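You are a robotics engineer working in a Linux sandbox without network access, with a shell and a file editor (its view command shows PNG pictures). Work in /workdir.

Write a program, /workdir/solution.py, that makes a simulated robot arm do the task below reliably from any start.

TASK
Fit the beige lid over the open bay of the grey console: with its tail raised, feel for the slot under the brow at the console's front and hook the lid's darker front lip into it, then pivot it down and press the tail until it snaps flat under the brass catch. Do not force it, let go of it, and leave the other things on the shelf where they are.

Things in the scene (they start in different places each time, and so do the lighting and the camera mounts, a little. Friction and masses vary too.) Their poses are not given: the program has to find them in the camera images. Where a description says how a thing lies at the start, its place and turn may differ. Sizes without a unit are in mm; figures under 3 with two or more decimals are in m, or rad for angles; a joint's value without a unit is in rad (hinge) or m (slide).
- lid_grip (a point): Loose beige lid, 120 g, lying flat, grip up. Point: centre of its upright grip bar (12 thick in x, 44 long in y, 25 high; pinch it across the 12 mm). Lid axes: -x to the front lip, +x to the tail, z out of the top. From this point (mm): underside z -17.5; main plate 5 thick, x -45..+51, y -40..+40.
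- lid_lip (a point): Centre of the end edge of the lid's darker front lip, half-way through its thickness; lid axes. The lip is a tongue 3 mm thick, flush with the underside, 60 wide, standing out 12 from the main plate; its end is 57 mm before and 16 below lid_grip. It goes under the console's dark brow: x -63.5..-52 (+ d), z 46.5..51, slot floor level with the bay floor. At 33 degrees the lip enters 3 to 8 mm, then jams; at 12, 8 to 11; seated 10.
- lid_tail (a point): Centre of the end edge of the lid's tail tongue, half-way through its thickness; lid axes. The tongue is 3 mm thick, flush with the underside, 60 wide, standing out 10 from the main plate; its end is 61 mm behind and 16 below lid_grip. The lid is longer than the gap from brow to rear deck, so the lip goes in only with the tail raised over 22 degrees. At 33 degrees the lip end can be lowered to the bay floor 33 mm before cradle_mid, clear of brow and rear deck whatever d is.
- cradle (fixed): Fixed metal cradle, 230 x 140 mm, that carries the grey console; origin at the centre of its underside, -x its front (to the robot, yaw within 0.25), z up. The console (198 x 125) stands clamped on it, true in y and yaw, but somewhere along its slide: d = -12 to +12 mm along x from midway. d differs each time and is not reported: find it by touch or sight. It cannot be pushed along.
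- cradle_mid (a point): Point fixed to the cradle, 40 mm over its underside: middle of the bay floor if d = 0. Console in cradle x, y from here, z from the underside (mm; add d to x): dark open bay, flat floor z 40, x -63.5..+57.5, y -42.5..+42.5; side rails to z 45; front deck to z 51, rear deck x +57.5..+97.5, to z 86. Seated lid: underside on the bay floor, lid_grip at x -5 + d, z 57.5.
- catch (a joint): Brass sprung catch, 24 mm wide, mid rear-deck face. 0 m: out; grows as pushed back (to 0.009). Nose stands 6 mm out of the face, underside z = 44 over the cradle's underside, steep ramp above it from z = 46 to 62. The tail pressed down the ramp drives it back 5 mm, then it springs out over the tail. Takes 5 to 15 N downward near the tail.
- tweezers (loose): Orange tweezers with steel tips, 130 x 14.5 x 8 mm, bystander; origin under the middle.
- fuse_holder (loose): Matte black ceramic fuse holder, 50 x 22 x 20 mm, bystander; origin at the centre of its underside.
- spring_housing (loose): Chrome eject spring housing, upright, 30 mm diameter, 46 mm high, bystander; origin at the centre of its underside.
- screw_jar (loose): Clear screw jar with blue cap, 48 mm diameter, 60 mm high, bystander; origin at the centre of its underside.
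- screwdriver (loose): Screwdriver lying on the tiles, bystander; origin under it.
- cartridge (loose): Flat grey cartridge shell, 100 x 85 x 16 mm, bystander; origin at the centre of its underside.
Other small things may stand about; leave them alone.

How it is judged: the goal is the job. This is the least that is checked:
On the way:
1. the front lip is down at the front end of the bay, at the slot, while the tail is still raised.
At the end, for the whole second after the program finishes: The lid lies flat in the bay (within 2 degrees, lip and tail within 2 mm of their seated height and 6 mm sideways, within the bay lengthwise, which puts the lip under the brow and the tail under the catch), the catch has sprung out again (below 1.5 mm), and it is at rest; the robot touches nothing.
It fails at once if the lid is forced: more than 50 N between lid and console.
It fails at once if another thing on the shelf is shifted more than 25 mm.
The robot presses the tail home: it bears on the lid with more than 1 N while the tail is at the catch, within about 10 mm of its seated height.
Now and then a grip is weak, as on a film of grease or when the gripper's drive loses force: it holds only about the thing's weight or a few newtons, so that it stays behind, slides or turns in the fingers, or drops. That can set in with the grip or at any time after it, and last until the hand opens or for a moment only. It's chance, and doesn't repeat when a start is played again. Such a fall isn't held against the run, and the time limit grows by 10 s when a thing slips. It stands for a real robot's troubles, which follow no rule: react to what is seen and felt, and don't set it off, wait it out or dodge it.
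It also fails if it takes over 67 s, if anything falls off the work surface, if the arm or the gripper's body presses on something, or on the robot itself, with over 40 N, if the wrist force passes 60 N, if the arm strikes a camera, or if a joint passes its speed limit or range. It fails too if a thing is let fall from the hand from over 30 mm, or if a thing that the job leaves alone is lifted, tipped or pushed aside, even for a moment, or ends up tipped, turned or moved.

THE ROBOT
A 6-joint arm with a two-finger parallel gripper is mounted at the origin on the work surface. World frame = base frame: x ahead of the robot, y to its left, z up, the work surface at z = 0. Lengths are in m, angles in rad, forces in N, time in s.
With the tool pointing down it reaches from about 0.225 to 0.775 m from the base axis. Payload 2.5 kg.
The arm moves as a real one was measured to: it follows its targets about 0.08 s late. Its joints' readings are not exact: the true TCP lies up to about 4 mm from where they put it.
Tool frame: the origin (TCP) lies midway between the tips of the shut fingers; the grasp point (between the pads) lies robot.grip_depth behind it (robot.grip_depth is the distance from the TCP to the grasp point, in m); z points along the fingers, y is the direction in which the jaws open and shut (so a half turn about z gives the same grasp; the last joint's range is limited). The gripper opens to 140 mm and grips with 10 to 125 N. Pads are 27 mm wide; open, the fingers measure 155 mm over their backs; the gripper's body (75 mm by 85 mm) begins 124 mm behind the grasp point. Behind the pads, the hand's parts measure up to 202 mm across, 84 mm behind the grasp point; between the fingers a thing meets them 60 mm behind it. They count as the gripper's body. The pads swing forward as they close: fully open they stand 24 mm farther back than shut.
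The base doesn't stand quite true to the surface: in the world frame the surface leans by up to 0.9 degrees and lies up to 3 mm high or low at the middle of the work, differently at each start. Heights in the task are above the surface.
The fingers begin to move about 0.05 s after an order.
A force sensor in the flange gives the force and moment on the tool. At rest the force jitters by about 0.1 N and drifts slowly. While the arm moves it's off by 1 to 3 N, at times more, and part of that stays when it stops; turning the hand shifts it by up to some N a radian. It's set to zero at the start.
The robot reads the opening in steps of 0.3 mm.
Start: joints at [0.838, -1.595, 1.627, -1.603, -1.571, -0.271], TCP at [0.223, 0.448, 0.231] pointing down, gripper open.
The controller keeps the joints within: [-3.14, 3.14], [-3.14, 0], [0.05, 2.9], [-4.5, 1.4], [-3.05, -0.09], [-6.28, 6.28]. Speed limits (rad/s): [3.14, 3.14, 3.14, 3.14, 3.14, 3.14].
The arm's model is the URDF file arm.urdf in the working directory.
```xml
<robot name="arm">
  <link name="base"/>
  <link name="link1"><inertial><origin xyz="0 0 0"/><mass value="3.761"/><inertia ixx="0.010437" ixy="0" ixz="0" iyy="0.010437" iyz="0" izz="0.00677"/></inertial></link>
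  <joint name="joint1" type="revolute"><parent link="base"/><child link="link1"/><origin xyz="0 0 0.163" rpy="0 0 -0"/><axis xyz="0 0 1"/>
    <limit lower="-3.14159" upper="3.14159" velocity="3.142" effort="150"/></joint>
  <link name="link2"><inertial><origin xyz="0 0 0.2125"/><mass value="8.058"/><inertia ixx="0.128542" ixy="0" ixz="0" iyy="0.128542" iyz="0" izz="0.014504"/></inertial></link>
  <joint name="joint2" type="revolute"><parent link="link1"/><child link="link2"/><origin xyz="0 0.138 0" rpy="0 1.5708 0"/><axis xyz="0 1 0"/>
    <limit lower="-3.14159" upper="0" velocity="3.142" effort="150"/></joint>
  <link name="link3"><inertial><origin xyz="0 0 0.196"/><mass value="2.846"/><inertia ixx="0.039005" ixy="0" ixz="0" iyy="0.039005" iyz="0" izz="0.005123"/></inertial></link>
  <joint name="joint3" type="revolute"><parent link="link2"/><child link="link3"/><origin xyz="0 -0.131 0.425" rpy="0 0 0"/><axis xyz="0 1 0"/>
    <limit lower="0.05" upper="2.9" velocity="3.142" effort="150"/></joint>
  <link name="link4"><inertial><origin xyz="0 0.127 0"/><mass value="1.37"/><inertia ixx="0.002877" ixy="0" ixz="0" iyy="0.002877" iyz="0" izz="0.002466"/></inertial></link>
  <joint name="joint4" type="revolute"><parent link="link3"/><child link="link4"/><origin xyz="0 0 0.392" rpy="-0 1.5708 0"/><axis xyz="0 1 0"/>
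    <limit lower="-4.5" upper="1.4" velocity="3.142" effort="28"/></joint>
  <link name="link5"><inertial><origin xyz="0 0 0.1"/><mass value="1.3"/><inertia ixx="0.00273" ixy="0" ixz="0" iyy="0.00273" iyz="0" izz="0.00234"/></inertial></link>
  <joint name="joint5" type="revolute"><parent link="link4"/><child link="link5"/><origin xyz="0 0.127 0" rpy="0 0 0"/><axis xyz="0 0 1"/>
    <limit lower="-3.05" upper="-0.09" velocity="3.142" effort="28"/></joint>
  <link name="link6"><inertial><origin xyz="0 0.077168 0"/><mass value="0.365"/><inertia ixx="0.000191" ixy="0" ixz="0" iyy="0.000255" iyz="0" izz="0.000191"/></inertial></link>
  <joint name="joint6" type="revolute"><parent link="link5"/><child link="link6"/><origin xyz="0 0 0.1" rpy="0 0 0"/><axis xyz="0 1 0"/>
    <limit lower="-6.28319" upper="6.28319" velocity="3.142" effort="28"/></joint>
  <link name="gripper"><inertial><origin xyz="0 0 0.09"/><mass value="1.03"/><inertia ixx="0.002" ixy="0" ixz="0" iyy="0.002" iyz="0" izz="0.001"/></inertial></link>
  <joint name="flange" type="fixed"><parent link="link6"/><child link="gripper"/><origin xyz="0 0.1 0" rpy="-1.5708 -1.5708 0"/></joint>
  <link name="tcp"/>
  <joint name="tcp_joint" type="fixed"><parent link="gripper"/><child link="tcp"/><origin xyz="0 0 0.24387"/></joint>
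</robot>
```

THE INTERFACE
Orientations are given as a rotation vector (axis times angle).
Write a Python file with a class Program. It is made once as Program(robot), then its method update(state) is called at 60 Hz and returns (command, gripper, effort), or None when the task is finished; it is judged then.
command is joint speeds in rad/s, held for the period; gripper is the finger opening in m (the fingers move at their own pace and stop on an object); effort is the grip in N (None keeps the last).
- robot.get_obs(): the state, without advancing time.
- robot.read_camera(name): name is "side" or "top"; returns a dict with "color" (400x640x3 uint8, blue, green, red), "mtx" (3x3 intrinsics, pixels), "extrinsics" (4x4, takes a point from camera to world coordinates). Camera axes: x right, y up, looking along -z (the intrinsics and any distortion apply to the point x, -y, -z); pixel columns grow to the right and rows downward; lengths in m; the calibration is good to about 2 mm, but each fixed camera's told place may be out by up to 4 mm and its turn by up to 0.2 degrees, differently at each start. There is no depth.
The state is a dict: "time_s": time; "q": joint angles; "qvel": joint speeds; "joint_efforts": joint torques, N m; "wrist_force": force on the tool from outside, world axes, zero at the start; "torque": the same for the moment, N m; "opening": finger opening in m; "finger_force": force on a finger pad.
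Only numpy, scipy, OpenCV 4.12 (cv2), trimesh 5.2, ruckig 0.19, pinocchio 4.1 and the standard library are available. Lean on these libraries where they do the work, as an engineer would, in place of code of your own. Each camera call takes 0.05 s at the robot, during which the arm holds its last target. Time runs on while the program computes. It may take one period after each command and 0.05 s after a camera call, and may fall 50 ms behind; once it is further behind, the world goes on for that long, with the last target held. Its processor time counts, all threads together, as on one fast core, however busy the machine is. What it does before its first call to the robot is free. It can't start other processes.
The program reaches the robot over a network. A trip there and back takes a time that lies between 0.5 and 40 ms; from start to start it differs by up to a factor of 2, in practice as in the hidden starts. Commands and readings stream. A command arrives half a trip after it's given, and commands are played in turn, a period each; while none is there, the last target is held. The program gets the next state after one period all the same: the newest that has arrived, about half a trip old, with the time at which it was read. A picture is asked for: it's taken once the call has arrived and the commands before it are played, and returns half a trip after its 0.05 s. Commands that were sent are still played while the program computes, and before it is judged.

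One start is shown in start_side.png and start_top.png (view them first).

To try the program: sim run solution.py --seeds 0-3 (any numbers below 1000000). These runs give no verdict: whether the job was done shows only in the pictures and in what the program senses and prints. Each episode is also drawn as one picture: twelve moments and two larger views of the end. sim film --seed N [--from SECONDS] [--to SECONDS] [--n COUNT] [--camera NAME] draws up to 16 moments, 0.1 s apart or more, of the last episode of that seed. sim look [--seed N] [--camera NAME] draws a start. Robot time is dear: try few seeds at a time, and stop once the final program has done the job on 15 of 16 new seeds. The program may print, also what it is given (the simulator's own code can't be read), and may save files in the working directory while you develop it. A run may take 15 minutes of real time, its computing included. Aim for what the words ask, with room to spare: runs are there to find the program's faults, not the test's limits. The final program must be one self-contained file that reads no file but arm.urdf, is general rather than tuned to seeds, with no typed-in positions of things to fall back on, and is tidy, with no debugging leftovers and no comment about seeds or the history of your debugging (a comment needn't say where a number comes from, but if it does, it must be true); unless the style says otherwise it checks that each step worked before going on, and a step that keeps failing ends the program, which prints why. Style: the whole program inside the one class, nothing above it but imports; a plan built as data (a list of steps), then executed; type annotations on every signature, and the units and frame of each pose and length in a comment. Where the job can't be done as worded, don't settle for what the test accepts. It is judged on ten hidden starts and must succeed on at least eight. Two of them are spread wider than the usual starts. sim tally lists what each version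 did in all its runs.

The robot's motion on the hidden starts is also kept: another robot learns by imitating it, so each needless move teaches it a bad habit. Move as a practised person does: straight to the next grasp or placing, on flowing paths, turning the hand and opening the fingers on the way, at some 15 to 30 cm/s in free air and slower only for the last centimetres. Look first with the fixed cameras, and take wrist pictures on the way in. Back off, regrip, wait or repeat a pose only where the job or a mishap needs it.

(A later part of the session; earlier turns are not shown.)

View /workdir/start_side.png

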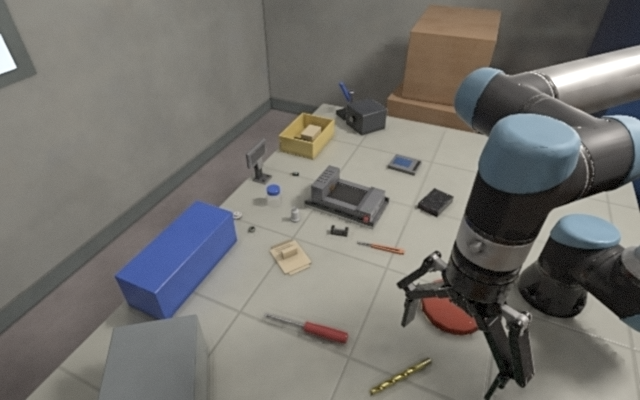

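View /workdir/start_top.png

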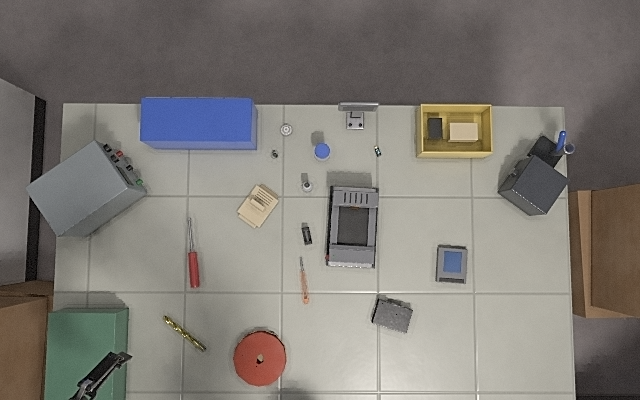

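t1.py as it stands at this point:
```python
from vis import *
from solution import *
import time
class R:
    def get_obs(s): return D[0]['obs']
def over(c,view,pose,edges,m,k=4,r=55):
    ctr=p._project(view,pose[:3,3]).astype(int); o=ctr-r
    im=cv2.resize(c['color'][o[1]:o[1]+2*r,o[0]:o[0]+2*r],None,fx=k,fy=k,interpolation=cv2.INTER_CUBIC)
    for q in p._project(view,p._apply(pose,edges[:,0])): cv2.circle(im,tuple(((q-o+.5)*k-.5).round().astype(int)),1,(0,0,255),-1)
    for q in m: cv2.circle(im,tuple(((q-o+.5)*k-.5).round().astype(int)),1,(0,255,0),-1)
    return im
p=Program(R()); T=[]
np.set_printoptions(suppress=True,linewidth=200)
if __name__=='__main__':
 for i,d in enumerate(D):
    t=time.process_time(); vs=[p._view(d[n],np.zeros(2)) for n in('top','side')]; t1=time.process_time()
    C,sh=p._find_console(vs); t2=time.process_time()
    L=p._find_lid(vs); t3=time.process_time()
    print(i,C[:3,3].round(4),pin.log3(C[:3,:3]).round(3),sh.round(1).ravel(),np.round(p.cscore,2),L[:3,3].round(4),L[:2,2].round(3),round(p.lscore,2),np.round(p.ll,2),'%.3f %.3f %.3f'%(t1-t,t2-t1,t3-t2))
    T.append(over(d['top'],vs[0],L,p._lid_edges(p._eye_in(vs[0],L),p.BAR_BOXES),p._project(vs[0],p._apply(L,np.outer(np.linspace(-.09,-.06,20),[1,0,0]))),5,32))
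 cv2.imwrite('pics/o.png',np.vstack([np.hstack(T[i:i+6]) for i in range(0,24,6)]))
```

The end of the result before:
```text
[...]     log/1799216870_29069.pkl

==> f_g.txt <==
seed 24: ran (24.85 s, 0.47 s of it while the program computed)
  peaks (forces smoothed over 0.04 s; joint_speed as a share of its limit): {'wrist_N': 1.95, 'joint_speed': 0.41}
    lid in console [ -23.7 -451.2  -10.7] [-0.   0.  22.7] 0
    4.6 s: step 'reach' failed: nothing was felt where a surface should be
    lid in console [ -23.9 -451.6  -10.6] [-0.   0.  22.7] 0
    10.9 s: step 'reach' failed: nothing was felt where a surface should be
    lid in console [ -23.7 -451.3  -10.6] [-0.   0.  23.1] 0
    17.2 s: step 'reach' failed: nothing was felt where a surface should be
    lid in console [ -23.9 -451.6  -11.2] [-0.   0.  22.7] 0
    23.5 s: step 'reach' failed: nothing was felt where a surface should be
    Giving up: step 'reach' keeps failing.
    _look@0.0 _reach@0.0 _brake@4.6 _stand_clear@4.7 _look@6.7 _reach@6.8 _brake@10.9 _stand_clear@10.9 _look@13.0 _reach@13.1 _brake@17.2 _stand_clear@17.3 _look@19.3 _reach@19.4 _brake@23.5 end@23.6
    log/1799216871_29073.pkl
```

```bash
cd /workdir; cat > t7.py <<'E'
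from t1 import *
import sys
T=[]
for f in sys.argv[1:]:
    L=pickle.load(open(f,'rb')); sh=L['shots'][:2]
    vs=[p._view(s[2],k) for s,k in zip(sh,L['shifts'])]; p.console=L['console']
    F=Program._fit
    def g(*a): r=F(p,*a); print('  fit',r[0][:3,3].round(4),r[1].round(1).ravel(),round(r[2],2)); return r
    p._fit=g; lid=p._find_lid(vs); del p._fit
    print(f,'console',p.console[:3,3].round(4),L['shifts'].round(1).ravel())
    R=[r for r in L['rows'] if r['step']=='_reach']; print('lowest tcp',min(p._tcp(r['q'])[2,3] for r in R))
    T.append(np.hstack([over(s[2],v,lid,p._lid_edges(p._eye_in(v,lid),p.BAR_BOXES),[],6,38) for s,v in zip(sh,vs)]+[over(s[2],v,p.console,p._console_edges(p._eye_in(v,p.console)),[],4,57) for s,v in zip(sh,vs)]))
cv2.imwrite('pics/o.png',np.vstack(T))
E
python3 t7.py log/1799216871_29073.pkl log/1799216888_29077.pkl; python3 plot.py _land log/1799216820_24843.pkl
cat > t8.py <<'E'
from t1 import *
import glob
for f in sorted(glob.glob('log/*')):
    L=pickle.load(open(f,'rb')); R=L['rows']; i=[k for k,r in enumerate(R) if r['step']=='_grasp']
    if not i: continue
    vs=[p._view(s[2],k) for s,k in zip(L['shots'][:2],L['shifts'])]; p.console=L['console']; lid=p._find_lid(vs)
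    print(f,lid[:2,3].round(2),'seen %.1f felt %.1f  console %.1f'%(lid[2,3]*1e3-17.5,p._tcp(R[i[0]]['q'])[2,3]*1e3-5,L['console'][2,3]*1e3-40))
E
python3 t8.py
```

View /workdir/pics/o.png

View /workdir/pics/p.png

```text
  fit [ 0.5076 -0.1203  0.0287] [-0.5 -0.5  0.7 -0.5] 0.75
  fit [0.2775 0.3863 0.0178] [-0. -0.  0.  0.] 0.02
  fit [ 0.5072 -0.1199  0.0311] [-0.2 -0.5  0.6 -0.1] 0.77
  fit [0.2889 0.3786 0.0387] [-0.1 -0.   0.1 -0.1] 0.05
  fit [ 0.5069 -0.1201  0.0311] [-0.2 -0.5  0.7 -0.1] 0.79
  fit [ 0.5074 -0.1197  0.0314] [-0.2 -0.6  0.7 -0.1] 0.76
  fit [ 0.5072 -0.1199  0.0316] [-0.2 -0.5  0.6 -0. ] 0.77
  fit [ 0.5072 -0.1199  0.0312] [-0.2 -0.5  0.6 -0.1] 0.77
  fit [0.2869 0.3794 0.0369] [-0. -0.  0. -0.] 0.04
  fit [0.286  0.3798 0.0364] [-0. -0. -0. -0.] 0.06
  fit [0.2911 0.3759 0.0357] [-0. -0.  0. -0.] 0.06
  fit [0.2819 0.3817 0.0364] [-0.1 -0.   0.  -0. ] 0.09
  fit [ 0.5067 -0.12    0.0316] [-0.2 -0.6  0.7 -0. ] 0.77
  fit [ 0.5114 -0.1162  0.0311] [-0.2 -0.4  0.5 -0.1] 0.64
  fit [ 0.5064 -0.1203  0.031 ] [-0.3 -0.6  0.7 -0.1] 0.76
  fit [ 0.5095 -0.1198  0.0295] [-0.1 -0.4  0.5 -0. ] 0.64
  fit [0.2899 0.3772 0.0367] [-0. -0.  0. -0.] 0.05
  fit [0.2838 0.3737 0.0328] [ 0.  0. -0.  0.] 0.06
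  fit [0.2793 0.3833 0.0379] [-0.1 -0.   0.1 -0. ] 0.04
  fit [0.2839 0.3816 0.0344] [ 0.  0. -0.  0.] 0.07
  fit [ 0.5242 -0.1322  0.022 ] [ 0.1 -0.4  0.3  0.3] 0.42
  fit [0.2894 0.3837 0.0369] [-0. -0.  0. -0.] 0.05
  fit [ 0.5191 -0.1248  0.0176] [ 0.1 -0.1  0.1  0.3] 0.02
  fit [ 0.5261 -0.1279  0.0388] [-0.2 -0.4  0.5 -0.1] 0.19
  fit [ 0.5225 -0.1331  0.022 ] [ 0.2 -0.2  0.   0.4] 0.44
  fit [ 0.5246 -0.1327  0.0212] [ 0.1 -0.1  0.1  0.2] 0.42
  fit [0.2861 0.3854 0.0353] [-0. -0.  0.  0.] 0.03
  fit [0.3017 0.3783 0.0349] [-0.1 -0.   0.  -0.1] 0.05
  fit [0.2904 0.3842 0.0352] [-0. -0.  0. -0.] 0.04
  fit [0.2877 0.3805 0.0356] [ 0.  0. -0.  0.] 0.05
  fit [ 0.5127 -0.1055  0.037 ] [-0. -0. -0.  0.] 0.37
  fit [ 0.522  -0.1308  0.0408] [ 0.  0. -0. -0.] 0.16
  fit [ 0.5494 -0.1151  0.0032] [ 0.1 -0.   0.   0.3] 0.38
  fit [ 0.5076 -0.1294  0.0367] [ 0.  0. -0. -0.] 0.09
  fit [0.2932 0.392  0.0319] [-0. -0.  0. -0.] 0.03
  fit [0.2961 0.3812 0.0353] [-0.1 -0.   0.  -0. ] 0.03
  fit [0.2828 0.3817 0.0354] [-0. -0.  0.  0.] 0.04
  fit [0.2899 0.3751 0.0358] [-0. -0.  0. -0.] 0.03
log/1799216871_29073.pkl console [0.5315 0.3291 0.0394] [ 1.3  1.4 -1.6  0.8]
lowest tcp 0.0032870737653094007
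  fit [0.6688 0.1037 0.0165] [-0.  -0.1  0.1  0.1] 0.96
log/1799216888_29077.pkl console [ 0.6339 -0.1637  0.0396] [ 0.2  0.  -0.1  0.4]
lowest tcp 0.00032749348618527074
log/1799215574_3365.pkl [0.59 0.22] seen 3.6 felt 2.1  console -0.5
log/1799215833_4141.pkl [0.61 0.22] seen 2.6 felt -0.6  console -1.9
log/1799215835_4142.pkl [0.67 0.17] seen 0.8 felt -3.8  console -1.0
log/1799215838_4145.pkl [ 0.67 -0.13] seen -0.4 felt 0.6  console 0.3
log/1799215878_4143.pkl [ 0.67 -0.14] seen -0.6 felt -2.9  console 1.2
log/1799215881_5024.pkl [ 0.66 -0.19] seen -2.8 felt -5.4  console -0.2
log/1799215884_5113.pkl [ 0.55 -0.12] seen 0.2 felt 0.7  console 1.3
log/1799216230_9613.pkl [0.57 0.25] seen 1.0 felt 1.6  console -0.8
log/1799216238_9614.pkl [ 0.63 -0.05] seen 0.5 felt -2.7  console 0.3
log/1799216240_9617.pkl [ 0.59 -0.18] seen -1.2 felt -1.8  console -2.5
log/1799216243_9618.pkl [ 0.62 -0.23] seen -3.3 felt -1.7  console -0.2
log/1799216275_10662.pkl [0.67 0.17] seen 0.8 felt -3.6  console -1.0
log/1799216385_13873.pkl [ 0.53 -0.24] seen 3.3 felt -0.6  console 0.4
log/1799216388_13881.pkl [ 0.54 -0.13] seen 1.6 felt -2.8  console 0.6
log/1799216483_17894.pkl [0.56 0.19] seen 1.9 felt -2.7  console -1.1
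log/1799216484_17905.pkl [0.58 0.19] seen -0.2 felt -0.9  console 1.2
log/1799216485_17900.pkl [0.51 0.09] seen -1.1 felt -6.7  console -0.3
log/1799216492_17896.pkl [ 0.62 -0.26] seen -1.5 felt -3.2  console 1.4
log/1799216522_21043.pkl [ 0.59 -0.27] seen 2.5 felt 0.5  console -0.9
log/1799216524_21040.pkl [0.52 0.3 ] seen 0.6 felt -1.3  console -0.9
log/1799216524_21044.pkl [ 0.5  -0.29] seen -2.7 felt -2.9  console -0.9
log/1799216541_21037.pkl [0.62 0.2 ] seen 4.9 felt 1.1  console 0.8
log/1799216759_24839.pkl [ 0.62 -0.26] seen -1.5 felt -3.7  console 1.4
log/1799216772_24837.pkl [ 0.59 -0.27] seen 2.5 felt -0.1  console -0.9
log/1799216778_24844.pkl [0.51 0.09] seen -1.1 felt -7.1  console -0.3
log/1799216820_24843.pkl [ 0.56 -0.3 ] seen 2.3 felt 1.9  console 0.6
log/1799216870_29069.pkl [ 0.6  -0.14] seen 2.5 felt 0.6  console 0.5
log/1799216888_29077.pkl [0.67 0.1 ] seen -1.0 felt -5.0  console -0.4
```

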